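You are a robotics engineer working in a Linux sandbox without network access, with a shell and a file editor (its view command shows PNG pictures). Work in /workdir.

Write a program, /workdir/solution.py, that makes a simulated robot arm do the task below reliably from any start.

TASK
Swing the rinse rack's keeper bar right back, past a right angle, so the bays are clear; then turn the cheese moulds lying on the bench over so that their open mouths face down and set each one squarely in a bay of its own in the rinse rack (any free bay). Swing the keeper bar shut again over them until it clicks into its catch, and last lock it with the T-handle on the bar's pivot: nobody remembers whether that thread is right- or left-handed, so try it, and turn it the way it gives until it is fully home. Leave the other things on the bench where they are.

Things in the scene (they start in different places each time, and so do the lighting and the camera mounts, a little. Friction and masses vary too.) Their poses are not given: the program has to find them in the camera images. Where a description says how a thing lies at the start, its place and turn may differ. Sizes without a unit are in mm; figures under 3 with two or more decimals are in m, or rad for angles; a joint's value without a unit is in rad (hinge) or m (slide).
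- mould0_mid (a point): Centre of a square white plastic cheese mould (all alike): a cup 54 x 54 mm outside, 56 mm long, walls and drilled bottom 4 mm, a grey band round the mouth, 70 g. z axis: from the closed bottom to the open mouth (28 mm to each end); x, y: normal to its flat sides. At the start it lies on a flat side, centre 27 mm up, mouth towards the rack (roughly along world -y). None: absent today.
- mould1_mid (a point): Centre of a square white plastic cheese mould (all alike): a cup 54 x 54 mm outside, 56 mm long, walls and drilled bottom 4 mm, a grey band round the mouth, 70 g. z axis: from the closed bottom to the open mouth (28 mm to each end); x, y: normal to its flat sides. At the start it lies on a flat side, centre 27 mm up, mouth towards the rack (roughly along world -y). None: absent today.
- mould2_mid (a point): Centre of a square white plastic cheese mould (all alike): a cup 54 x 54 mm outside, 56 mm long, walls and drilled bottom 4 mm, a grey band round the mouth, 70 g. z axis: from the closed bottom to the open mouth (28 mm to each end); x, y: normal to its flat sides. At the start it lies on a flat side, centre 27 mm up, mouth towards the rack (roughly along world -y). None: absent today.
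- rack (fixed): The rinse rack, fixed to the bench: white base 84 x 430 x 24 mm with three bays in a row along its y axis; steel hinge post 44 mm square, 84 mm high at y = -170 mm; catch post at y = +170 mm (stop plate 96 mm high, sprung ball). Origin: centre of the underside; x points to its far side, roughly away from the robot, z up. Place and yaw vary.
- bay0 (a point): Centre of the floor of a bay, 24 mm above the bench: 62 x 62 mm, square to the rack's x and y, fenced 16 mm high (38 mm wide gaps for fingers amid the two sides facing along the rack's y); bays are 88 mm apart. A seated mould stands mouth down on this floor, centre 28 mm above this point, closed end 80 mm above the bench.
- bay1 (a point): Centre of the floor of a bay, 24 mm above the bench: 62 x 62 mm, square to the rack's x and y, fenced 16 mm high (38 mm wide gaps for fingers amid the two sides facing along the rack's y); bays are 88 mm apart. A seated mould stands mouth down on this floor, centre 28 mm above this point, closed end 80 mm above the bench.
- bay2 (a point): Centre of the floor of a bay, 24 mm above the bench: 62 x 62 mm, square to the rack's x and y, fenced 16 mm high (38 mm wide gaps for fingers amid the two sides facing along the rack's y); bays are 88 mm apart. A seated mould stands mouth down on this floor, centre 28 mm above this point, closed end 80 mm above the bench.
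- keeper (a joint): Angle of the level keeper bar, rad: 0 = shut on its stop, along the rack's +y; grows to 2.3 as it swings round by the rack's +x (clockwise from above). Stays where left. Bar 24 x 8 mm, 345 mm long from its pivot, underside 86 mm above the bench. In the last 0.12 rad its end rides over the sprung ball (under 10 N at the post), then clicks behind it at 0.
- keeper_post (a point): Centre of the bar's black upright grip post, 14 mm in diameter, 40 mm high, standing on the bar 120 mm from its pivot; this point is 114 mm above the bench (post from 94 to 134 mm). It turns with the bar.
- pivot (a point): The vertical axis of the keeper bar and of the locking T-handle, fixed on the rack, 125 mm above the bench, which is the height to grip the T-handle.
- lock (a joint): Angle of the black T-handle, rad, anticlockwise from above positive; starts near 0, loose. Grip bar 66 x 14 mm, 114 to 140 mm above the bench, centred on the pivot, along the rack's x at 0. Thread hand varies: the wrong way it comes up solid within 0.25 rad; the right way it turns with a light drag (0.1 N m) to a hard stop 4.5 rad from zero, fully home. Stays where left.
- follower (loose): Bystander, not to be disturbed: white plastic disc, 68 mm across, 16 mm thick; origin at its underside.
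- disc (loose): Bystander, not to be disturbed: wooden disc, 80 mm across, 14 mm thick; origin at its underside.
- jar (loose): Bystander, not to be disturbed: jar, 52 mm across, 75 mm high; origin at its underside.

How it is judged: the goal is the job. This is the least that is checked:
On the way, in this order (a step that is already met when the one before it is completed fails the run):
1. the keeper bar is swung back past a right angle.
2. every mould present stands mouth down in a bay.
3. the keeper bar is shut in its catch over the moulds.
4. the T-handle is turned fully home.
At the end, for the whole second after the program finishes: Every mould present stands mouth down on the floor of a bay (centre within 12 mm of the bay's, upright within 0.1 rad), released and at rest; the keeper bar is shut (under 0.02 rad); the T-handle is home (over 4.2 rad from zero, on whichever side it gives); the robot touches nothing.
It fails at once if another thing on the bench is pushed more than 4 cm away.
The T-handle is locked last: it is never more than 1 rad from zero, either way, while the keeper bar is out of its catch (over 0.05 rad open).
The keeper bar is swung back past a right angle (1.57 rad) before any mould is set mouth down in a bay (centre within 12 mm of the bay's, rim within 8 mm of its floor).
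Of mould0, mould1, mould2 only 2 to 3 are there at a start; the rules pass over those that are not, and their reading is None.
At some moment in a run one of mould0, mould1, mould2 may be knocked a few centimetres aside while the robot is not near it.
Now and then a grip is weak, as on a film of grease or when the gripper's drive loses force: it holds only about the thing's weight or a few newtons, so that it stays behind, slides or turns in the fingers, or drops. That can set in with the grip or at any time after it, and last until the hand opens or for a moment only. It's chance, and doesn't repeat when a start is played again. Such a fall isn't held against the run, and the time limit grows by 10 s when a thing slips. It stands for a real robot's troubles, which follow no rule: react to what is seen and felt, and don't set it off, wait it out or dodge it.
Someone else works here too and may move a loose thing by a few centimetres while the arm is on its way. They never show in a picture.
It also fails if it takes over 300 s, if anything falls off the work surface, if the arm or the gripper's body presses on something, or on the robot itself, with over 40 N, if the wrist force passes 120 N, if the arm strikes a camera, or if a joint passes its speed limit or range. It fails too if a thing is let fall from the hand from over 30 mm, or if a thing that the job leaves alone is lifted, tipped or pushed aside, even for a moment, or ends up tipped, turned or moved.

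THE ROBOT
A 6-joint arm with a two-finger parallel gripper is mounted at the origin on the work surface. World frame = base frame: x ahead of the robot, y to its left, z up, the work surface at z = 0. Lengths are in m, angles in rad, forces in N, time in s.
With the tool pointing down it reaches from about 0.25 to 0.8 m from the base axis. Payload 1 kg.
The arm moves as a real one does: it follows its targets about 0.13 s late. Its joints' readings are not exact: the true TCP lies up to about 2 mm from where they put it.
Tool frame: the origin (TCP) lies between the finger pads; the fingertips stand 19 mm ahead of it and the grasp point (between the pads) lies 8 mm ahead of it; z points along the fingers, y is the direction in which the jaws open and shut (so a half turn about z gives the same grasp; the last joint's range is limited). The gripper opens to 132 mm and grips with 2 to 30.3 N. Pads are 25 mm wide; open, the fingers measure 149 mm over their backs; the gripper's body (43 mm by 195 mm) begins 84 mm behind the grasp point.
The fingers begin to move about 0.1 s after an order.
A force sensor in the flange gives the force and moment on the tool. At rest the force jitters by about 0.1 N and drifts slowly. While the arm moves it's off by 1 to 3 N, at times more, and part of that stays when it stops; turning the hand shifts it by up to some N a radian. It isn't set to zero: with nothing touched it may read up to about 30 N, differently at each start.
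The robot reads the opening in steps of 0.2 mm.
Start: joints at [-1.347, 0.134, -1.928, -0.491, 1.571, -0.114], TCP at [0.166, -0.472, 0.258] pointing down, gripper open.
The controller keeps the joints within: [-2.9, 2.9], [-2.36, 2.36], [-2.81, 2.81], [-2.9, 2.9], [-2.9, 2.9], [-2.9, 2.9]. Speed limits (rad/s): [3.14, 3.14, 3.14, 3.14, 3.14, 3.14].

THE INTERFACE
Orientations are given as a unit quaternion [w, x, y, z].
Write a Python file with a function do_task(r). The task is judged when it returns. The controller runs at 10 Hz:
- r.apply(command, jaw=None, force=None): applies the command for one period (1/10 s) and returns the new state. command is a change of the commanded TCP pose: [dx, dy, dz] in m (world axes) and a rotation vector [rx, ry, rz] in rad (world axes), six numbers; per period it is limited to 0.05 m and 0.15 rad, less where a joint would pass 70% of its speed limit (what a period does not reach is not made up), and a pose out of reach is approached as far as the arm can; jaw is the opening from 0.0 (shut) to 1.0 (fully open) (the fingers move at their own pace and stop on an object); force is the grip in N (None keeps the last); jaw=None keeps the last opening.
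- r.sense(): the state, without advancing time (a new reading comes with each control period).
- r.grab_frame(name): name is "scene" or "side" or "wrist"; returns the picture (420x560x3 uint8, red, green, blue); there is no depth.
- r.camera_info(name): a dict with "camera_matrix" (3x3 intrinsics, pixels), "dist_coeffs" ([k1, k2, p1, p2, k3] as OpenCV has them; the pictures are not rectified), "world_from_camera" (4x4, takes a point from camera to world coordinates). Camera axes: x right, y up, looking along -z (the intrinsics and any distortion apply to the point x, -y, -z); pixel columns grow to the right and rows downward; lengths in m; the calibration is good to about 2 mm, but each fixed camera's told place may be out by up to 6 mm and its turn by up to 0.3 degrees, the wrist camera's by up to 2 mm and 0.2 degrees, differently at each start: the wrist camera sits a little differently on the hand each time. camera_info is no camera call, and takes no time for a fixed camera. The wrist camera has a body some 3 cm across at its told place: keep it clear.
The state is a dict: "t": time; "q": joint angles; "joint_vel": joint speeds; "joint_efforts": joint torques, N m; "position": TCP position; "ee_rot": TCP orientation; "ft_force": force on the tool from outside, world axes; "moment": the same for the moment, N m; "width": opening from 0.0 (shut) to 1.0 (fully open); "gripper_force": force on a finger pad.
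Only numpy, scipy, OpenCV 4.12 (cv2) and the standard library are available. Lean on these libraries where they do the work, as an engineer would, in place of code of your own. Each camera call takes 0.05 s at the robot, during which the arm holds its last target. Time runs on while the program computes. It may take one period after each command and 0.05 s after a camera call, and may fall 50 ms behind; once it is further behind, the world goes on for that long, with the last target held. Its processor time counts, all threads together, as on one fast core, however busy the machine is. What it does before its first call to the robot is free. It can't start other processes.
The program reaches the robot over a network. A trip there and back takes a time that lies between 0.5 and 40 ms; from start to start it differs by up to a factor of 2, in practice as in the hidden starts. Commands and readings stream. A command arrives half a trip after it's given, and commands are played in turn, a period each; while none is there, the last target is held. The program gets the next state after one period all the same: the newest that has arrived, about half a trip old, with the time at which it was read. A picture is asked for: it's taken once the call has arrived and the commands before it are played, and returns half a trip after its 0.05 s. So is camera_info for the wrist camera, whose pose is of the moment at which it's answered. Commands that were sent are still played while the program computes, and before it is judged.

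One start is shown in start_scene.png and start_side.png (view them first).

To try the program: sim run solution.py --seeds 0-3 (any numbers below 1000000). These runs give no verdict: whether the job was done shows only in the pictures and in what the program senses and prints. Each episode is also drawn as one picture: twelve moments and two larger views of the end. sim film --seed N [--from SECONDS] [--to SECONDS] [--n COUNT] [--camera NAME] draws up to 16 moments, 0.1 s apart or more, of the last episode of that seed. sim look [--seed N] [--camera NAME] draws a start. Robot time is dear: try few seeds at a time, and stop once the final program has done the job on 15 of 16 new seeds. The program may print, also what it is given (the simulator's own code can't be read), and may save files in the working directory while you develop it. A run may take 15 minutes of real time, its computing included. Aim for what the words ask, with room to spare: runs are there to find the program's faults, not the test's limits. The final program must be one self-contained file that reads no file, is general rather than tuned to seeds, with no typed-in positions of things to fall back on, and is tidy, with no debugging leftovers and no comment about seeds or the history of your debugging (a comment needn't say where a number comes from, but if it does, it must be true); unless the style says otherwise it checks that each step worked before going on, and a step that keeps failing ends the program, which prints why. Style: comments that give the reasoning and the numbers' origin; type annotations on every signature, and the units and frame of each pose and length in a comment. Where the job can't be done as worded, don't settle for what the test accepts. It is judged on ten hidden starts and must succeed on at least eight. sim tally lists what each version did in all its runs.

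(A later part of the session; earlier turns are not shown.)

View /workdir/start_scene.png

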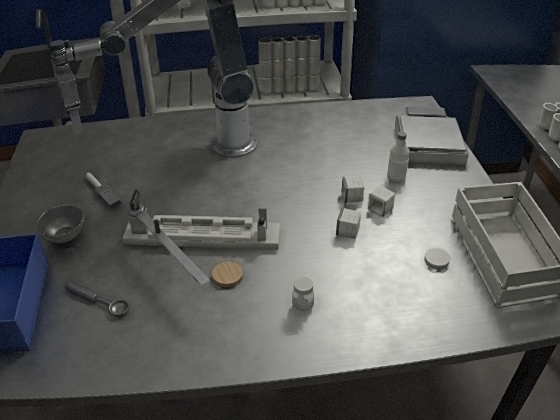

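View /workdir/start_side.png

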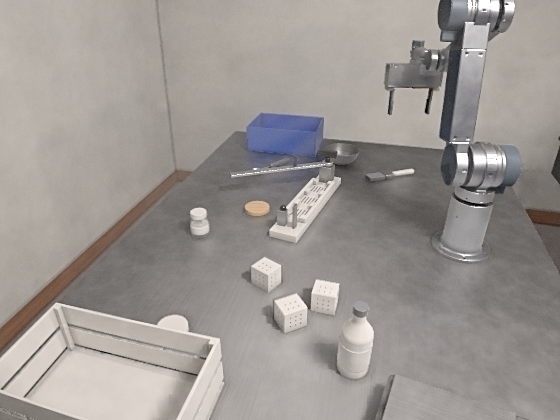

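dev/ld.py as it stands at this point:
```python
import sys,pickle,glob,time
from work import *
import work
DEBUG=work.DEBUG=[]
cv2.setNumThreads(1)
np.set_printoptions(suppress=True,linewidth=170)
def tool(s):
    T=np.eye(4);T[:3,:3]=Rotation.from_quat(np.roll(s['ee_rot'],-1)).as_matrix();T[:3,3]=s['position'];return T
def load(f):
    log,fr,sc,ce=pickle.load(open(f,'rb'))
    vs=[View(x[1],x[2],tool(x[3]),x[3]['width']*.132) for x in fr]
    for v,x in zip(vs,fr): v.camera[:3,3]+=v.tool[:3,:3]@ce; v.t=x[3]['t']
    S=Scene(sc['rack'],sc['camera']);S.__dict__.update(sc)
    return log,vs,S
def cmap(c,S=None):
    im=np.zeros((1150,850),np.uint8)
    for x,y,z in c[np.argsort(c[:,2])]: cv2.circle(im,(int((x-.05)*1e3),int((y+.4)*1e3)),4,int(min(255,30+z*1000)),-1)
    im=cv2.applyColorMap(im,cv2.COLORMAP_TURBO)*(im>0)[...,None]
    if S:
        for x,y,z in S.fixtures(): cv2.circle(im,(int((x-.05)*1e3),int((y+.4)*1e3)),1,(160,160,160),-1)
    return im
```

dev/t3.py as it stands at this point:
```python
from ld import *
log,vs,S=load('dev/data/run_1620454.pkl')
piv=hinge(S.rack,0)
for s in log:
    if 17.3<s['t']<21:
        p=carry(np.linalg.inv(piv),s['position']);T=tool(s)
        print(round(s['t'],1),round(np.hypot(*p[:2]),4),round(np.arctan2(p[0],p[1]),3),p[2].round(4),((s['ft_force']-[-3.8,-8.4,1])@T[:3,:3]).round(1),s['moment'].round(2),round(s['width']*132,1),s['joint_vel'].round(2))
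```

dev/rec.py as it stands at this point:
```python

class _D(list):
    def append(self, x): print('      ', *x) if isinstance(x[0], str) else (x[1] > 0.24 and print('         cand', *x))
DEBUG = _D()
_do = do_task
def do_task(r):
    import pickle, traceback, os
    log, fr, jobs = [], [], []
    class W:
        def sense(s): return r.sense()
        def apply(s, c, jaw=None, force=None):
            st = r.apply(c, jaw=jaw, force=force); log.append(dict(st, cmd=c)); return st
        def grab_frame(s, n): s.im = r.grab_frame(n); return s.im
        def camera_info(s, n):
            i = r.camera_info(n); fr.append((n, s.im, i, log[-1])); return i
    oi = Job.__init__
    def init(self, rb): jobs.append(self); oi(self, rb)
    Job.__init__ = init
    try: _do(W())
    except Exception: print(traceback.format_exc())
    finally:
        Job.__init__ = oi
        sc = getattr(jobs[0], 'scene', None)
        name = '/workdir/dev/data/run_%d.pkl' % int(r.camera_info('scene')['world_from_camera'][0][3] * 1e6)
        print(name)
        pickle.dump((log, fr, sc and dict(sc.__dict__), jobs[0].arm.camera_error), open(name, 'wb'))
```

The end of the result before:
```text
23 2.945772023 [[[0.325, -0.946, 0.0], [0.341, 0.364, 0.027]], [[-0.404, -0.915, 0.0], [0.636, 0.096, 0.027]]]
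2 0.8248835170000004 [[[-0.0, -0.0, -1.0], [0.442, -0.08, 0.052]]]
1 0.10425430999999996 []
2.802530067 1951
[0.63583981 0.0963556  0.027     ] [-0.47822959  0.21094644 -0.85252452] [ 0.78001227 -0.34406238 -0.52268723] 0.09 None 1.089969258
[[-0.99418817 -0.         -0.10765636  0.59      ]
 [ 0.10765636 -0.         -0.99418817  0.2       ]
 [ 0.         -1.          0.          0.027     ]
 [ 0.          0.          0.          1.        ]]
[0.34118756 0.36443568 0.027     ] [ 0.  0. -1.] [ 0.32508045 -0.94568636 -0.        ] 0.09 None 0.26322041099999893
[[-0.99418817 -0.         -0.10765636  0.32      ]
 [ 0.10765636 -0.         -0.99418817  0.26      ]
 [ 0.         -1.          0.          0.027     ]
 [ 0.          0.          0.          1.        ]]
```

```bash
cd /workdir; sed -i "s/else (x\[1\] > 0.24 and/else (x[1] > 0.29 and SHOW[0] and/; s/^DEBUG = _D()/DEBUG = _D(); SHOW = [0]; np.set_printoptions(suppress=True, linewidth=150)/" dev/rec.py; cat dev/work.py dev/rec.py > dev/try.py; time sim run dev/try.py --seeds 6-7
```

```text
seed 6: ran (137.37 s, 6.74 s of it while the program computed)
  peaks (forces smoothed over 0.04 s; joint_speed as a share of its limit): {'wrist_N': 28.0, 'joint_speed': 0.45}; upsets: ['mould0 knocked at 21.8 s']
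  printed:
           cal [475.2  -5.5  -0.4  -1.5   1.5] [ 0.  -0.1 -0.8  0.1  0.2  0.3 -0.1 -0.   0.5] [-0.0496 -0.0497 -0.0492]
           keeper -0.9790000000000008 0.29903719376544563
           keeper -2.0680000000000023 0.33158142712651467
      21.4 s  the keeper stands at 2.068 rad
      42.8 s  found 3 moulds
           hover 0.6 [-0.7 -0.4  0.   0.   0.  21.1]
           there 0.61 [ 0.1 -0.3  0.  -0.  -0.  -5.6]
           hand 0.65 [ 0.8 -0.3 -0.3  0.   6.4  0. ]
           hand 0.67 [ 1.2 -0.2 -0.6  0.  16.4  0. ]
           set 0.0012 [-8.06  4.73 12.21 -0.9   1.22 -1.08]
           released 0.55 [-0.1  0.6 -1.2  1.4  2.4  0.1]
      63.8 s  set a mould in a bay
           hover 0.6 [ -0.4  -0.3   0.   -0.    0.  -15.4]
           there 0.6 [ 0.4  0.2  0.   0.  -0.  13.3]
           hand 0.65 [ 0.8 -0.2 -0.8 -0.  11.2  0. ]
           hand 0.66 [ 1.4 -0.2 -0.5  0.  33.   0. ]
           set 0.0001 [-0.9   0.83  9.76 -0.    1.43 -0.12]
           released 0.45 [ 1.7  0.2 -0.1  0.4  0.4 -6.8]
      79.8 s  set a mould in a bay
           hover 0.62 [-0.7 -0.6  0.  -0.   0.  -5.8]
           there 0.62 [ 0.  -0.1  0.   0.  -0.   2.1]
           hand 0.67 [ 0.9 -0.3 -0.8  0.  12.4 -0. ]
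           hand 0.66 [ 2.1 -0.2 -0.1  0.  52.9  0. ]
      92.2 s  the mould has shifted in the hand
           set -0.0002 [-2.33 -0.1   9.01 -0.02  1.36 -0.  ]
           released 0.44 [-0.4  0.1  0.1 -0.  -2.4 -0.9]
      96.6 s  set a mould in a bay
      99.5 s  all 3 moulds are seated
           keeper -2.065000000000002 0.33284226242376835
           keeper 0.004999999999999963 0.31813668231574854
     113.5 s  the keeper stands at -0.005 rad
           lock 0.0 0.019203673205104854 0.8364912033081054
           lock -1.5257963267948955 -1.4365926535897906 0.7975692749023438
     123.2 s  the T-handle stands at -1.44 rad, solid
           lock -4.536592653589794 -4.487388980384688 0.7931866645812988
     135.9 s  the T-handle stands at -4.49 rad, solid
     135.9 s  done
    /workdir/dev/data/run_1627867.pkl
seed 7: ran (140.91 s, 6.54 s of it while the program computed)
  peaks (forces smoothed over 0.04 s; joint_speed as a share of its limit): {'wrist_N': 33.34, 'joint_speed': 0.44}; upsets: ['mould0 knocked at 33.3 s']
  printed:
           cal [441.3 -79.3  -0.1  -0.8   0.4] [-0.1 -0.1 -1.1  0.2 -0.   0.6 -0.1  0.1  0.5] [-0.1072 -0.1089 -0.1078]
           keeper -0.5560000000000005 0.33218344863580196
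           keeper -2.080000000000002 0.3162034676999462
      22.3 s  the keeper stands at 2.080 rad
      43.5 s  found 2 moulds
           hover 0.62 [ 0.2 -0.5  0.  -0.  -0.  -4.3]
           there 0.62 [ 0.  -0.3  0.  -0.   0.   8.5]
           hand 0.65 [ 0.8 -0.6 -0.5 -0.  11.6 -0. ]
           hand 0.65 [ 1.2 -0.5 -1.6  0.  18.6 -0. ]
      59.7 s  the mould has shifted in the hand
           set 0.0002 [-2.3   1.97 11.86  0.32  1.77 -0.29]
           released 0.47 [-0.5  0.4 -0.2  0.4 -0.1  1.1]
      64.0 s  set a mould in a bay
           hover 0.63 [-0.5  0.2  0.   0.   0.   2.8]
           there 0.59 [ 0.   0.2  0.  -0.  -0.  -2.7]
           hand 0.63 [ 0.3 -0.6 -1.5  0.  16.1  0. ]
           hand 0.65 [ -0.6  -0.4  -0.3   0.  -10.7  -0. ]
           set -0.001 [-1.99 -1.32 10.   -0.13  0.68  0.01]
           released 0.62 [ 0.6 -0.1  1.  -0.1  1.4  1. ]
      76.8 s  set a mould down to grasp it another way
           hover 0.63 [  0.4  -0.4   1.   -0.1   1.4 -10. ]
           there 0.64 [ 0.4 -0.2  0.   0.  -0.   3.8]
           hand 0.68 [ 1.2 -0.4  0.1 -0.  25.4 -0. ]
           hand 0.67 [ 1.4 -0.4  1.6 -0.  48.3 -0. ]
      87.5 s  the mould has shifted in the hand
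           hand 0.68 [ -0.1  -0.6  -2.   -0.  -24.7  -0. ]
      90.8 s  the mould has shifted in the hand
           set -0.0 [-2.5   0.57  9.79  0.07  1.46 -0.11]
           released 0.48 [ 0.2  0.6  0.   0.3 -0.   3.4]
      95.0 s  set a mould in a bay
      97.9 s  all 2 moulds are seated
           keeper -2.080000000000002 0.31523206282635124
           keeper -0.0010000000000000425 0.3235811505998884
     111.5 s  the keeper stands at 0.001 rad
           lock 0.0 -0.010796326794895172 0.7471564292907715
           lock -0.18579632679489516 -0.13659265358979028 0.7502776145935058
     119.1 s  the T-handle stands at -0.14 rad, solid
           lock 2.0734073464102103 2.062611019615315 0.7422568321228027
     127.2 s  the T-handle stands at 2.06 rad
           lock 4.557611019615318 4.496814692820423 0.7613044738769531
     139.5 s  the T-handle stands at 4.50 rad, solid
     139.5 s  done
    /workdir/dev/data/run_1620454.pkl
seed 6 drawn, picture: /workdir/pics/film_13_6.png
seed 7 drawn, picture: /workdir/pics/film_13_7.png
2 run

real	1m8.616s
user	0m0.020s
sys	0m0.008s
```

View /workdir/pics/film_13_6.png

```bash
cd /workdir; cat > dev/t3.py <<'E'
from ld import *
log,vs,S=load(sys.argv[1])
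piv=hinge(S.rack,0);b=None
for s in log:
    if float(sys.argv[2])<s['t']<float(sys.argv[3]):
        p=carry(np.linalg.inv(piv),s['position']);T=np.linalg.inv(piv)@tool(s)
        if b is None: b=s
        print(round(s['t'],1),(p*1e3).round(1),round(np.arctan2(T[1,0],T[0,0]),3),((s['ft_force']-b['ft_force'])).round(1),(s['moment']-b['moment']).round(2),round(s['width']*132,1),round(s['gripper_force']))
E
python3 dev/t3.py dev/data/run_1627867.pkl 107.5 112; echo;  python3 dev/t3.py dev/data/run_1627867.pkl 117.5 122; echo; python3 dev/t3.py dev/data/run_1627867.pkl 127 135; echo;python3 dev/t3.py dev/data/run_1627867.pkl 61 63
```

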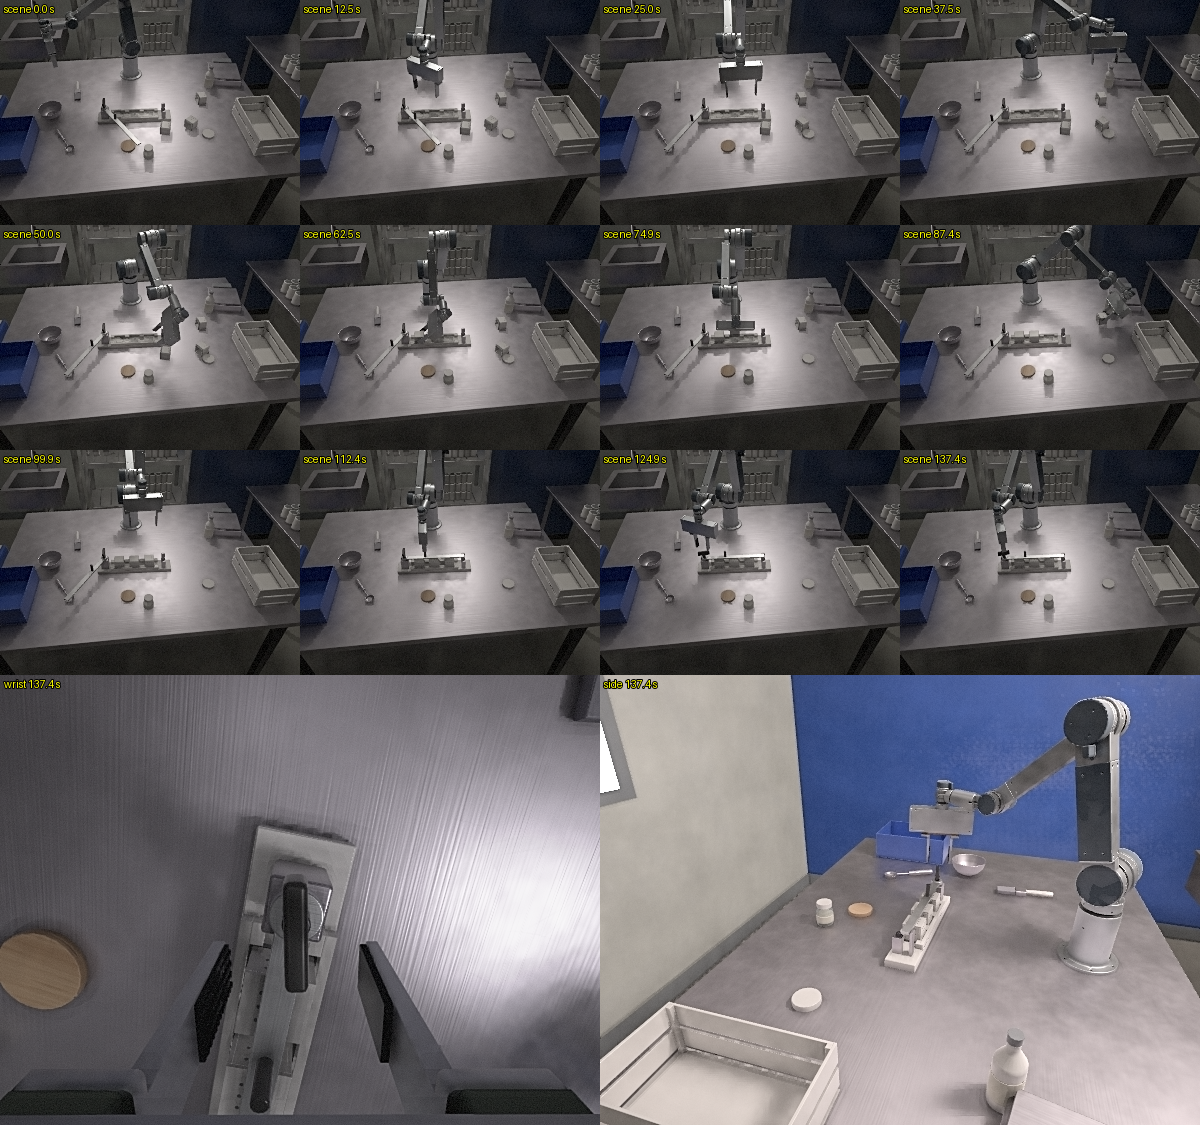

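```text
107.5 [101.   65.2 124.7] 0.584 [0. 0. 0.] [0. 0. 0.] 13.6 12
107.7 [ 94.3  74.6 124.7] 0.68 [0.2 0.2 2. ] [ 0.04 -0.1   0.03] 13.6 12
107.8 [ 86.9  83.2 124.7] 0.773 [ 1.1  1.  -0.6] [ 0.08 -0.19  0.05] 13.6 12
107.8 [ 79.1  90.8 124.6] 0.863 [ 0.5 -0.2  0.9] [ 0.14 -0.24  0.09] 13.6 12
108.0 [ 71.   97.3 124.6] 0.949 [ 1.5 -0.2 -0.1] [ 0.17 -0.28  0.12] 13.6 12
108.0 [ 62.9 102.8 124.6] 1.03 [ 1.2 -0.1 -1. ] [ 0.21 -0.31  0.15] 13.6 12
108.2 [ 55.  107.3 124.6] 1.105 [ 1.5  0.1 -1.6] [ 0.25 -0.33  0.18] 13.6 12
108.2 [ 47.6 110.9 124.6] 1.173 [ 2.7 -1.  -1.8] [ 0.28 -0.32  0.2 ] 13.6 12
108.3 [ 40.7 113.7 124.5] 1.234 [ 2.7 -1.2 -1.4] [ 0.33 -0.32  0.24] 13.6 12
108.5 [ 34.6 115.7 124.5] 1.287 [ 1.4 -2.3 -1.5] [ 0.34 -0.32  0.25] 13.6 12
108.5 [ 29.3 117.2 124.5] 1.332 [ 2.1 -0.9 -0.9] [ 0.36 -0.31  0.27] 13.6 12
108.7 [ 25.1 118.2 124.5] 1.368 [ 1.9 -0.9 -2. ] [ 0.38 -0.3   0.29] 13.6 12
108.8 [ 21.7 118.9 124.5] 1.394 [ 2.5 -0.5 -2.4] [ 0.46 -0.35  0.31] 13.6 12
108.8 [ 19.1 119.3 124.5] 1.411 [ 2.4 -1.  -4.8] [ 0.37 -0.38  0.38] 13.6 12
109.0 [ 17.7 119.6 124.6] 1.419 [ 2.8 -1.4 -7.6] [ 0.23 -0.42  0.42] 13.9 12
109.0 [ 17.2 119.6 124.6] 1.423 [ 3.1 -2.3 -9.7] [ 0.16 -0.46  0.42] 13.9 12
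109.2 [ 16.4 119.8 124.6] 1.429 [  3.  -3. -11.] [ 0.09 -0.46  0.42] 13.9 12
109.2 [ 15.3 119.9 124.6] 1.437 [  2.7  -2.1 -13.1] [ 0.11 -0.46  0.45] 13.9 12
109.3 [ 14.3 120.1 124.6] 1.445 [  2.8  -2.8 -15.5] [ 0.07 -0.46  0.45] 13.9 12
109.5 [ 13.3 120.2 124.7] 1.453 [  2.6  -3.2 -17.3] [ 0.04 -0.46  0.45] 13.9 12
109.5 [ 12.3 120.3 124.7] 1.461 [  2.9  -3.4 -18.8] [-0.04 -0.44  0.45] 13.9 12
109.7 [ 11.6 120.4 124.7] 1.469 [  5.4  -4.2 -22.4] [-0.2  -0.89  0.4 ] 13.9 12
109.8 [ 10.5 120.5 124.8] 1.477 [  3.6  -4.3 -22.9] [-0.26 -0.59  0.42] 13.9 12
109.8 [  9.4 120.6 124.8] 1.485 [  3.5  -5.6 -24.3] [-0.42 -0.52  0.43] 13.9 12
110.0 [  8.5 120.7 124.8] 1.493 [  3.4  -3.6 -25.7] [-0.05 -0.56  0.43] 13.9 12
110.0 [  7.8 120.7 125.1] 1.501 [  3.4  -3.  -25.5] [ 0.09 -0.49  0.37] 13.9 12
110.2 [  7.2 120.7 125.5] 1.509 [  3.2  -3.  -25.7] [ 0.2  -0.45  0.36] 13.6 12
110.2 [  6.5 120.7 125.8] 1.516 [  3.4  -1.7 -24.9] [ 0.32 -0.48  0.38] 13.6 12
110.3 [  5.7 120.7 126. ] 1.524 [  3.3  -1.3 -25. ] [ 0.41 -0.47  0.37] 13.6 12
110.5 [  4.9 120.8 126.1] 1.532 [  3.4  -0.6 -25.2] [ 0.52 -0.47  0.38] 13.6 12
110.5 [  4.  120.8 126.1] 1.54 [  3.7  -0.3 -25. ] [ 0.62 -0.47  0.38] 13.6 12
110.7 [  3.  120.8 126.1] 1.548 [  3.6   0.2 -25.3] [ 0.73 -0.46  0.39] 13.6 12
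110.8 [  2.1 120.8 126.1] 1.556 [  3.6   0.8 -25.6] [ 0.81 -0.47  0.4 ] 13.6 12
110.8 [  1.  120.8 126.1] 1.564 [  2.2   1.1 -24.4] [ 0.92 -0.24  0.4 ] 13.6 12
111.0 [ -0.  120.8 126.1] 1.572 [  2.3   1.5 -24. ] [ 0.92 -0.28  0.41] 13.6 12
111.0 [ -0.5 120.8 126.4] 1.58 [  5.1   1.6 -25.3] [ 0.91 -0.7   0.39] 13.6 12
111.2 [ -0.6 120.6 127.2] 1.588 [  8.2   0.9 -25.4] [ 0.84 -1.12  0.41] 13.6 12
111.2 [ -0.6 120.4 127.9] 1.596 [ 10.9  -0.5 -25.5] [ 0.74 -1.55  0.39] 13.9 12
111.3 [ -0.6 120.3 128.6] 1.601 [ 10.3  -0.5 -25.3] [ 0.63 -1.51  0.41] 13.9 12
111.5 [ -0.6 120.3 128.6] 1.601 [ 11.8  -1.6 -27.3] [ 0.42 -1.76  0.41] 13.6 30
111.5 [  2.4 119.2 132.3] 1.598 [ 1.5 -3.6 -2. ] [ 0.03 -0.01  0.41] 26.8 0
111.7 [  2.9 119.1 133. ] 1.597 [ 1.  -3.6 -1.5] [ 0.02 -0.02  0.4 ] 38.4 0
111.8 [  2.3 119.2 132.4] 1.596 [ 1.1 -4.  -1.9] [ 0.02 -0.02  0.4 ] 39.8 0
111.8 [  1.9 119.3 132.1] 1.596 [ 1.2 -3.8 -1.6] [ 0.02 -0.02  0.41] 40.0 0
112.0 [  1.2 119.5 131.6] 1.596 [ 1.2 -3.8 -1.4] [ 0.01 -0.03  0.41] 40.0 0

117.6 [  0.   -0.5 146. ] 0.018 [0. 0. 0.] [0. 0. 0.] 59.9 0
117.7 [  0.   -0.5 141.1] 0.018 [-0.6 -0.1 -0.3] [ 0.    0.01 -0.  ] 59.9 0
117.8 [ -0.2  -0.4 136.5] 0.018 [-0.3 -0.3 -0.5] [ 0.    0.   -0.01] 59.9 0
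117.9 [ -0.3  -0.3 134.9] 0.018 [-1.3 -0.1 -0.3] [ 0.01  0.01 -0.02] 59.9 0
118.0 [ -0.1  -0.4 135.1] 0.018 [-1.1 -0.1 -0.1] [ 0.   -0.   -0.01] 59.9 0
118.1 [ -0.1  -0.4 135.1] 0.019 [-1.4 -0.4 -0.1] [ 0.01  0.   -0.01] 59.9 0
118.2 [  0.   -0.1 135.1] 0.019 [-1.  -0.4 -0.1] [ 0.01 -0.   -0.01] 59.9 0
118.3 [  0.1   0.1 135.1] 0.02 [-1.  -0.6 -0. ] [-0. -0.  0.] 59.9 0
118.4 [  0.1   0.2 135.1] 0.02 [-0.9 -0.5 -0.2] [ 0.    0.01 -0.  ] 46.7 0
118.5 [  0.1   0.2 135.1] 0.02 [-0.9 -0.2  0.2] [ 0. -0. -0.] 23.8 0
118.6 [  0.2   0.8 135.1] 0.02 [-6.2  2.3  6.5] [ 0.3   1.08 -0.01] 13.9 30
118.7 [  0.2   0.8 135.1] 0.02 [-5.8  2.1  6. ] [ 0.28  1.   -0.01] 13.9 30
118.8 [  0.2   0.8 135.1] 0.019 [-5.8  2.   6. ] [0.25 0.98 0.14] 13.9 30
118.9 [  0.2   0.8 135.1] 0.002 [-5.4  1.   5.5] [0.07 0.88 0.11] 13.9 30
119.0 [  0.2   0.8 135.1] -0.021 [-5.2  1.   4.7] [0.02 0.8  0.11] 13.9 30
119.1 [  0.2   0.8 135.1] -0.047 [-4.9  1.2  4.8] [0.07 0.72 0.12] 13.9 30
119.2 [  0.2   0.7 135.1] -0.073 [-4.5  0.6  4.5] [0.09 0.67 0.1 ] 13.9 30
119.3 [  0.2   0.7 135.1] -0.098 [-4.4  1.1  4.2] [0.12 0.6  0.11] 13.9 30
119.4 [  0.2   0.7 135.1] -0.124 [-3.1  1.1  4.2] [0.14 0.54 0.11] 13.9 30
119.5 [  0.2   0.7 135.1] -0.149 [-3.4  1.7  3.9] [0.14 0.49 0.12] 13.9 30
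119.6 [  0.2   0.7 135.1] -0.174 [-3.3  1.5  3.7] [0.15 0.44 0.11] 13.9 30
119.7 [  0.2   0.6 135.1] -0.199 [-3.   2.2  3.5] [0.16 0.4  0.11] 13.9 30
119.8 [  0.2   0.6 135.1] -0.224 [-2.4  2.5  3.4] [0.14 0.37 0.11] 13.9 30
119.9 [  0.2   0.6 135.1] -0.249 [-2.3  2.2  3.4] [0.14 0.34 0.12] 13.9 30
120.0 [  0.2   0.6 135.1] -0.274 [-2.   1.8  3.4] [0.13 0.31 0.12] 13.9 30
120.1 [  0.1   0.6 135.1] -0.299 [-2.1  1.7  3.4] [0.11 0.28 0.12] 13.9 30
120.2 [  0.1   0.6 135.1] -0.324 [-2.4  1.5  2.9] [0.09 0.28 0.12] 13.9 30
120.3 [  0.1   0.5 135.1] -0.36 [-1.6  1.3  2.9] [0.07 0.26 0.14] 13.9 30
120.4 [  0.1   0.5 135.1] -0.43 [-1.2  1.   3.2] [0.04 0.23 0.15] 13.9 30
120.5 [  0.1   0.4 135.1] -0.515 [-1.   1.3  3.8] [-0.    0.26  0.17] 13.9 30
120.6 [  0.1   0.4 135.1] -0.604 [-1.9  1.8  3.9] [-0.02  0.29  0.18] 13.9 30
120.7 [  0.    0.3 135.1] -0.694 [-1.5  1.6  3.9] [-0.02  0.38  0.2 ] 13.9 30
120.8 [ -0.    0.3 135.1] -0.784 [-1.6  1.   5. ] [-0.01  0.51  0.22] 13.9 30
120.9 [ -0.    0.2 135.1] -0.874 [-1.6  1.8  4.3] [0.04 0.63 0.23] 13.9 30
121.0 [ -0.1   0.2 135.1] -0.964 [-3.1  1.3  6.7] [0.08 0.82 0.27] 13.9 30
121.1 [ -0.1   0.1 135.1] -1.054 [-4.1  2.3  5.9] [0.14 1.02 0.29] 13.9 30
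121.2 [ -0.2   0.1 135.1] -1.144 [-4.6  2.4  6.9] [0.22 1.29 0.32] 13.9 30
121.3 [ -0.2   0.1 135.1] -1.234 [-5.7  1.9  9.2] [0.32 1.54 0.35] 13.9 30
121.4 [ -0.2   0.  135. ] -1.324 [-5.5  1.9 11.1] [0.41 1.85 0.39] 13.9 30
121.5 [ -0.3   0.  135. ] -1.414 [-7.4  3.3 12. ] [0.55 2.17 0.41] 13.9 30
121.6 [ -0.3  -0.  135. ] -1.471 [-8.3  4.1 12.7] [0.75 2.34 0.39] 13.9 30
121.7 [ -0.3   0.  135. ] -1.442 [-6.8  3.2 11.8] [0.75 2.03 0.19] 13.9 30
121.8 [ -0.3   0.  135. ] -1.424 [-6.7  2.9 10.9] [0.74 1.87 0.19] 13.9 30
121.9 [ -0.3   0.  135. ] -1.419 [-6.5  3.3 10.7] [0.75 1.83 0.19] 13.9 30
122.0 [ -0.1   0.3 135.1] -1.416 [ 6.9  0.7 -0.2] [ 0.09 -0.26  0.28] 27.1 0

127.0 [  3.    0.5 181.7] 1.623 [0. 0. 0.] [0. 0. 0.] 59.9 0
127.2 [  3.    0.4 181.7] 1.657 [-0.2 -0.1  0. ] [-0.   -0.01  0.01] 59.9 0
127.2 [  3.2   0.4 181.2] 1.682 [ 0.4 -0.4 -0.6] [ 0.   -0.02  0.01] 59.9 0
127.3 [  2.3   0.7 179.3] 1.698 [ 0.2 -0.7  0.1] [ 0.   -0.01  0.03] 59.9 0
127.5 [  1.6   0.7 177.8] 1.704 [-0.1 -0.2 -0.4] [-0.   -0.02  0.03] 59.9 0
127.5 [  1.2   0.3 177.2] 1.705 [ 0.2 -0.3 -0.6] [-0.   -0.02  0.03] 59.9 0
127.7 [  0.8  -0.1 176.9] 1.705 [ 0.6 -0.7 -0.3] [-0.01 -0.03  0.03] 59.9 0
127.8 [ -0.2  -0.4 176. ] 1.705 [ 0.5 -0.5 -0.8] [-0.   -0.02  0.02] 59.9 0
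127.8 [ -0.6  -0.6 175.6] 1.704 [ 0.2 -0.2 -0.4] [-0.    0.    0.03] 59.9 0
128.0 [ -0.2  -0.8 173.6] 1.704 [ 0.2 -0.3  0.1] [-0.   -0.02  0.03] 59.9 0
128.1 [ -0.5  -0.7 168.4] 1.704 [ 0.1 -0.1 -0.7] [ 0.   -0.01  0.02] 59.9 0
128.2 [ -0.7  -0.6 163.2] 1.704 [-0.5 -0.9  0.5] [-0.   -0.02  0.02] 59.9 0
128.2 [ -0.7  -0.6 158.5] 1.704 [-0.1 -0.3 -0.3] [ 0.   -0.02  0.02] 59.9 0
128.3 [ -0.6  -0.7 153.9] 1.704 [ 0.3 -0.3 -0.4] [-0.   -0.03  0.03] 59.9 0
128.4 [ -0.6  -0.7 149.2] 1.704 [ 0.2 -0.2  0.1] [-0.   -0.03  0.03] 59.9 0
128.6 [ -0.6  -0.7 144.6] 1.704 [-0.5 -0.4  0.1] [ 0.   -0.01  0.02] 59.9 0
128.7 [ -0.6  -0.7 139.9] 1.704 [ 0.  -0.5 -0.1] [-0.   -0.01  0.02] 59.9 0
128.8 [ -0.8  -0.6 135.4] 1.704 [ 0.3 -0.1 -0.7] [ 0.   -0.02  0.03] 59.9 0
128.8 [ -1.   -0.5 133.9] 1.704 [-0.1 -0.3 -0.5] [-0.   -0.02  0.03] 59.9 0
128.9 [ -0.7  -0.6 134. ] 1.704 [-0.  -0.5 -0.4] [ 0.   -0.02  0.02] 59.9 0
129.1 [ -0.7  -0.6 134.1] 1.704 [-0.  -0.5 -0.3] [-0.   -0.01  0.02] 59.9 0
129.2 [ -0.7  -0.6 134.1] 1.704 [ 0.  -0.5 -0.4] [-0.   -0.01  0.03] 59.9 0
129.2 [ -0.7  -0.6 134.1] 1.704 [-0.1 -0.3 -0.5] [ 0.01 -0.01  0.02] 59.9 0
129.3 [ -0.7  -0.6 134.1] 1.704 [-0.  -0.5 -0.5] [-0.   -0.01  0.02] 46.7 0
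129.4 [ -0.7  -0.6 134.1] 1.704 [ 0.1 -0.3 -0.5] [ 0.   -0.01  0.02] 23.8 0
129.6 [ -0.6  -0.7 134.1] 1.705 [ 5.7 -1.5 -7. ] [-0.24 -1.12  0.01] 13.9 30
129.7 [ -0.6  -0.7 134.1] 1.705 [ 5.7 -1.5 -7.4] [-0.26 -1.11  0.01] 13.9 30
129.8 [ -0.6  -0.7 134.1] 1.692 [ 5.2 -1.3 -6.5] [-0.25 -0.99  0.13] 13.9 30
129.8 [ -0.6  -0.7 134.1] 1.628 [ 2.2 -1.3 -5.5] [-0.17 -0.46  0.11] 13.9 30
129.9 [ -0.7  -0.7 134.1] 1.545 [-2.4  0.2 -0.4] [-0.02  0.23  0.1 ] 13.9 30
130.1 [ -0.7  -0.7 134.1] 1.457 [-6.2  1.8  0.7] [0.25 0.95 0.07] 13.9 30
130.2 [ -0.8  -0.7 134. ] 1.367 [-9.6  3.8  5.6] [0.5  1.49 0.04] 13.9 30
130.2 [ -0.9  -0.7 134. ] 1.277 [-13.1   5.8   9.2] [0.8  2.08 0.03] 13.9 30
130.3 [ -1.   -0.6 134. ] 1.187 [-15.6   7.4  12.8] [1.06 2.58 0.  ] 13.9 30
130.4 [ -1.1  -0.6 133.9] 1.097 [-17.6   9.   17.9] [ 1.29  3.   -0.01] 13.9 30
130.6 [ -1.2  -0.5 134. ] 1.007 [-15.9   7.8  14.7] [ 1.04  2.39 -0.06] 13.9 30
130.7 [ -1.4  -0.4 134. ] 0.917 [-12.3   7.1  12.4] [ 0.85  1.76 -0.09] 13.9 30
130.8 [ -1.5  -0.3 134. ] 0.827 [-9.8  8.1 10.7] [ 0.8   1.33 -0.12] 13.9 30
130.8 [ -1.7  -0.3 134. ] 0.737 [-8.5  8.9 10.4] [ 0.86  1.06 -0.13] 13.9 30
130.9 [ -1.8  -0.2 134. ] 0.647 [-7.2  9.  10.5] [ 1.01  0.85 -0.15] 13.9 30
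131.1 [ -1.9  -0.1 134. ] 0.557 [-6.3 10.4  9.7] [ 1.03  0.76 -0.17] 13.9 30
131.2 [ -2.   0. 134.] 0.467 [-6.3 11.   8.9] [ 1.07  0.67 -0.18] 13.9 30
131.2 [ -2.    0.2 134. ] 0.377 [-6.  11.3  8.6] [ 1.11  0.55 -0.2 ] 13.9 30
131.3 [ -2.1   0.3 134. ] 0.287 [-4.  12.5  8.9] [ 1.15  0.41 -0.21] 13.9 30
131.4 [ -2.1   0.4 134. ] 0.196 [-3.7 13.6  7.8] [ 1.17  0.25 -0.21] 13.9 30
131.6 [ -2.2   0.5 134. ] 0.106 [-1.8 14.3  7. ] [ 1.22  0.09 -0.22] 13.9 30
131.7 [ -2.2   0.6 134. ] 0.016 [-1.3 14.6  6. ] [ 1.24 -0.08 -0.22] 13.9 30
131.8 [ -2.2   0.8 134. ] -0.075 [ 0.7 15.6  5.3] [ 1.29 -0.27 -0.21] 13.9 30
131.8 [ -2.2   0.9 134. ] -0.165 [ 1.9 15.6  4.9] [ 1.14 -0.4  -0.21] 13.9 30
131.9 [ -2.2   1.1 134. ] -0.255 [ 2.  15.2  3.5] [ 0.95 -0.46 -0.22] 13.9 30
132.1 [ -2.2   1.2 134. ] -0.345 [ 2.8 14.2  3.5] [ 0.79 -0.56 -0.2 ] 13.9 30
132.2 [ -2.1   1.4 134. ] -0.436 [ 3.5 13.9  2.9] [ 0.65 -0.6  -0.19] 13.9 30
132.2 [ -2.1   1.5 134. ] -0.526 [ 4.9 13.2  1.2] [ 0.5  -0.74 -0.19] 13.9 30
132.3 [ -2.    1.6 134.1] -0.616 [ 5.4 11.9  0.6] [ 0.35 -0.87 -0.16] 13.9 30
132.4 [ -2.    1.8 134.1] -0.706 [ 6.9 11.4 -0.3] [ 0.21 -1.11 -0.15] 13.9 30
132.6 [ -1.9   1.9 134.1] -0.797 [ 9.5 10.3 -2.9] [ 0.04 -1.39 -0.13] 13.9 30
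132.7 [ -1.8   2.  134.1] -0.887 [12.4  8.6 -4.6] [-0.15 -1.72 -0.11] 13.9 30
132.8 [ -1.7   2.1 134.1] -0.966 [14.2  7.9 -6.5] [-0.37 -2.05 -0.1 ] 13.9 30
132.8 [ -1.7   2.1 134.1] -1.011 [16.   6.8 -7.8] [-0.57 -2.32 -0.09] 13.9 30
132.9 [ -1.7   2.2 134.1] -1.041 [16.9  6.  -8.9] [-0.76 -2.51 -0.08] 13.9 30
133.1 [ -1.7   2.2 134.1] -1.068 [ 17.2   4.8 -10.8] [-0.95 -2.73 -0.08] 13.9 30
133.2 [ -1.6   2.3 134.1] -1.093 [ 18.7   3.5 -11.5] [-1.15 -2.9  -0.05] 13.9 30
133.2 [ -1.6   2.3 134.1] -1.119 [ 19.7   1.6 -12.3] [-1.32 -3.07 -0.04] 13.9 30
133.3 [ -1.6   2.4 134.2] -1.144 [ 18.7   2.4 -14.5] [-1.35 -2.95 -0.05] 13.9 30
133.4 [ -1.5   2.4 134.2] -1.169 [ 17.5   2.3 -14.4] [-1.29 -2.62 -0.02] 13.9 30
133.6 [ -1.4   2.4 134.1] -1.195 [ 13.7   3.4 -10. ] [-1.04 -1.88 -0.02] 13.9 30
133.7 [ -1.3   2.4 134.1] -1.22 [10.6  3.4 -8.2] [-0.91 -1.43 -0.02] 13.9 30
133.8 [ -1.2   2.4 134.1] -1.245 [ 9.7  4.6 -7.1] [-0.87 -1.22 -0.02] 13.9 30
133.8 [ -1.2   2.4 134.1] -1.27 [ 9.1  3.8 -6.7] [-0.86 -1.12 -0.  ] 13.9 30
133.9 [ -1.1   2.4 134.1] -1.295 [ 8.2  3.9 -6.4] [-0.85 -1.06 -0.  ] 13.9 30
134.1 [ -1.1   2.4 134.1] -1.32 [ 8.7  4.2 -6.2] [-0.85 -1.02  0.  ] 13.9 30
134.2 [ -1.    2.5 134.1] -1.345 [ 9.1  3.8 -6.3] [-0.87 -1.02  0.01] 13.9 30
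134.2 [ -1.    2.5 134.1] -1.368 [ 8.2  4.  -5.5] [-0.85 -0.83  0.46] 13.9 30
134.3 [ -1.    2.5 134.1] -1.381 [ 8.7  4.3 -5.3] [-0.75 -0.76  0.84] 14.1 31
134.4 [ -1.    2.4 134.1] -1.374 [ 9.1  5.  -5.6] [-0.54 -0.96  0.66] 14.1 30
134.6 [ -1.    2.4 134.1] -1.369 [ 9.7  5.4 -5.6] [-0.55 -1.04  0.5 ] 13.9 30
134.7 [ -1.    2.4 134.1] -1.368 [ 9.5  5.4 -5.9] [-0.55 -1.07  0.46] 13.9 30
134.8 [ -1.1   2.5 134.1] -1.368 [ 6.8  9.2 -0.6] [ 0.32 -0.14 -0.08] 27.1 0
134.8 [ -1.1   2.5 134. ] -1.368 [ 6.6  9.4 -0.4] [ 0.34 -0.14 -0.09] 50.0 0
134.9 [ -1.2   2.6 134. ] -1.368 [ 6.9  9.2 -0.3] [ 0.34 -0.15 -0.08] 58.8 0

61.0 [-1.2 95.6 78.2] 1.573 [0. 0. 0.] [0. 0. 0.] 53.9 30
61.1 [-1.1 95.6 77.2] 1.573 [-0.2  0.8 -0. ] [ 0.    0.01 -0.01] 53.9 30
61.2 [-0.5 95.6 76.3] 1.572 [-0.2  0.6 -0.4] [ 0.01  0.01 -0.01] 53.9 30
61.4 [-0.2 95.5 75.3] 1.571 [-0.8  0.7  0.2] [ 0.   -0.   -0.02] 53.9 30
61.5 [-0.1 95.5 74.2] 1.57 [-0.7  0.8  0.5] [ 0.01  0.01 -0.02] 53.9 30
61.5 [ 0.  95.5 73. ] 1.57 [-0.7  1.1  0.1] [-0.01 -0.   -0.01] 53.9 30
61.6 [ 0.1 95.5 70.9] 1.57 [-0.2  0.9  0.3] [ 0.01  0.01 -0.01] 53.9 30
61.8 [ 0.1 95.5 68.1] 1.57 [-0.4  1.   0.5] [ 0.   -0.   -0.02] 53.9 30
61.9 [-0.  95.5 65.4] 1.571 [-0.3  0.4  0.1] [ 0.01  0.01 -0.02] 53.9 30
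62.0 [-0.1 95.5 64. ] 1.571 [-0.6  0.7  0.1] [-0.   -0.   -0.01] 53.9 30
62.0 [ 0.1 95.5 63.3] 1.57 [-1.5  0.8  1.5] [-0.17  0.1  -0.12] 53.9 31
62.1 [ 0.3 95.4 63. ] 1.569 [-5.5  2.7  8.2] [-0.75  0.77 -0.69] 53.9 35
62.2 [ 0.3 95.3 62.9] 1.568 [-8.1  5.4 12.2] [-0.88  1.23 -1.08] 53.9 37
62.4 [ 0.3 95.3 62.9] 1.568 [-8.1  5.5 12.3] [-0.89  1.23 -1.08] 53.9 37
62.5 [ 1.1 95.3 63.3] 1.566 [1.5 0.8 4.1] [-0.56 -0.17  0.25] 66.6 2
62.5 [ 1.2 95.4 63.2] 1.566 [1.3 0.7 2.3] [-0.36 -0.16  0.23] 73.1 1
62.6 [ 1.2 95.4 63.2] 1.566 [1.8 0.4 2.4] [-0.39 -0.19  0.27] 73.8 1
62.8 [ 1.1 95.4 63.1] 1.567 [2.6 0.2 3.1] [-0.47 -0.28  0.37] 74.0 1
62.9 [ 0.9 95.4 62.9] 1.569 [3.6 0.5 4.1] [-0.56 -0.4   0.47] 74.0 2
63.0 [ 0.1 95.7 64. ] 1.574 [-0.8  0.9 -0.2] [-0.04  0.01  0.  ] 74.0 0
```

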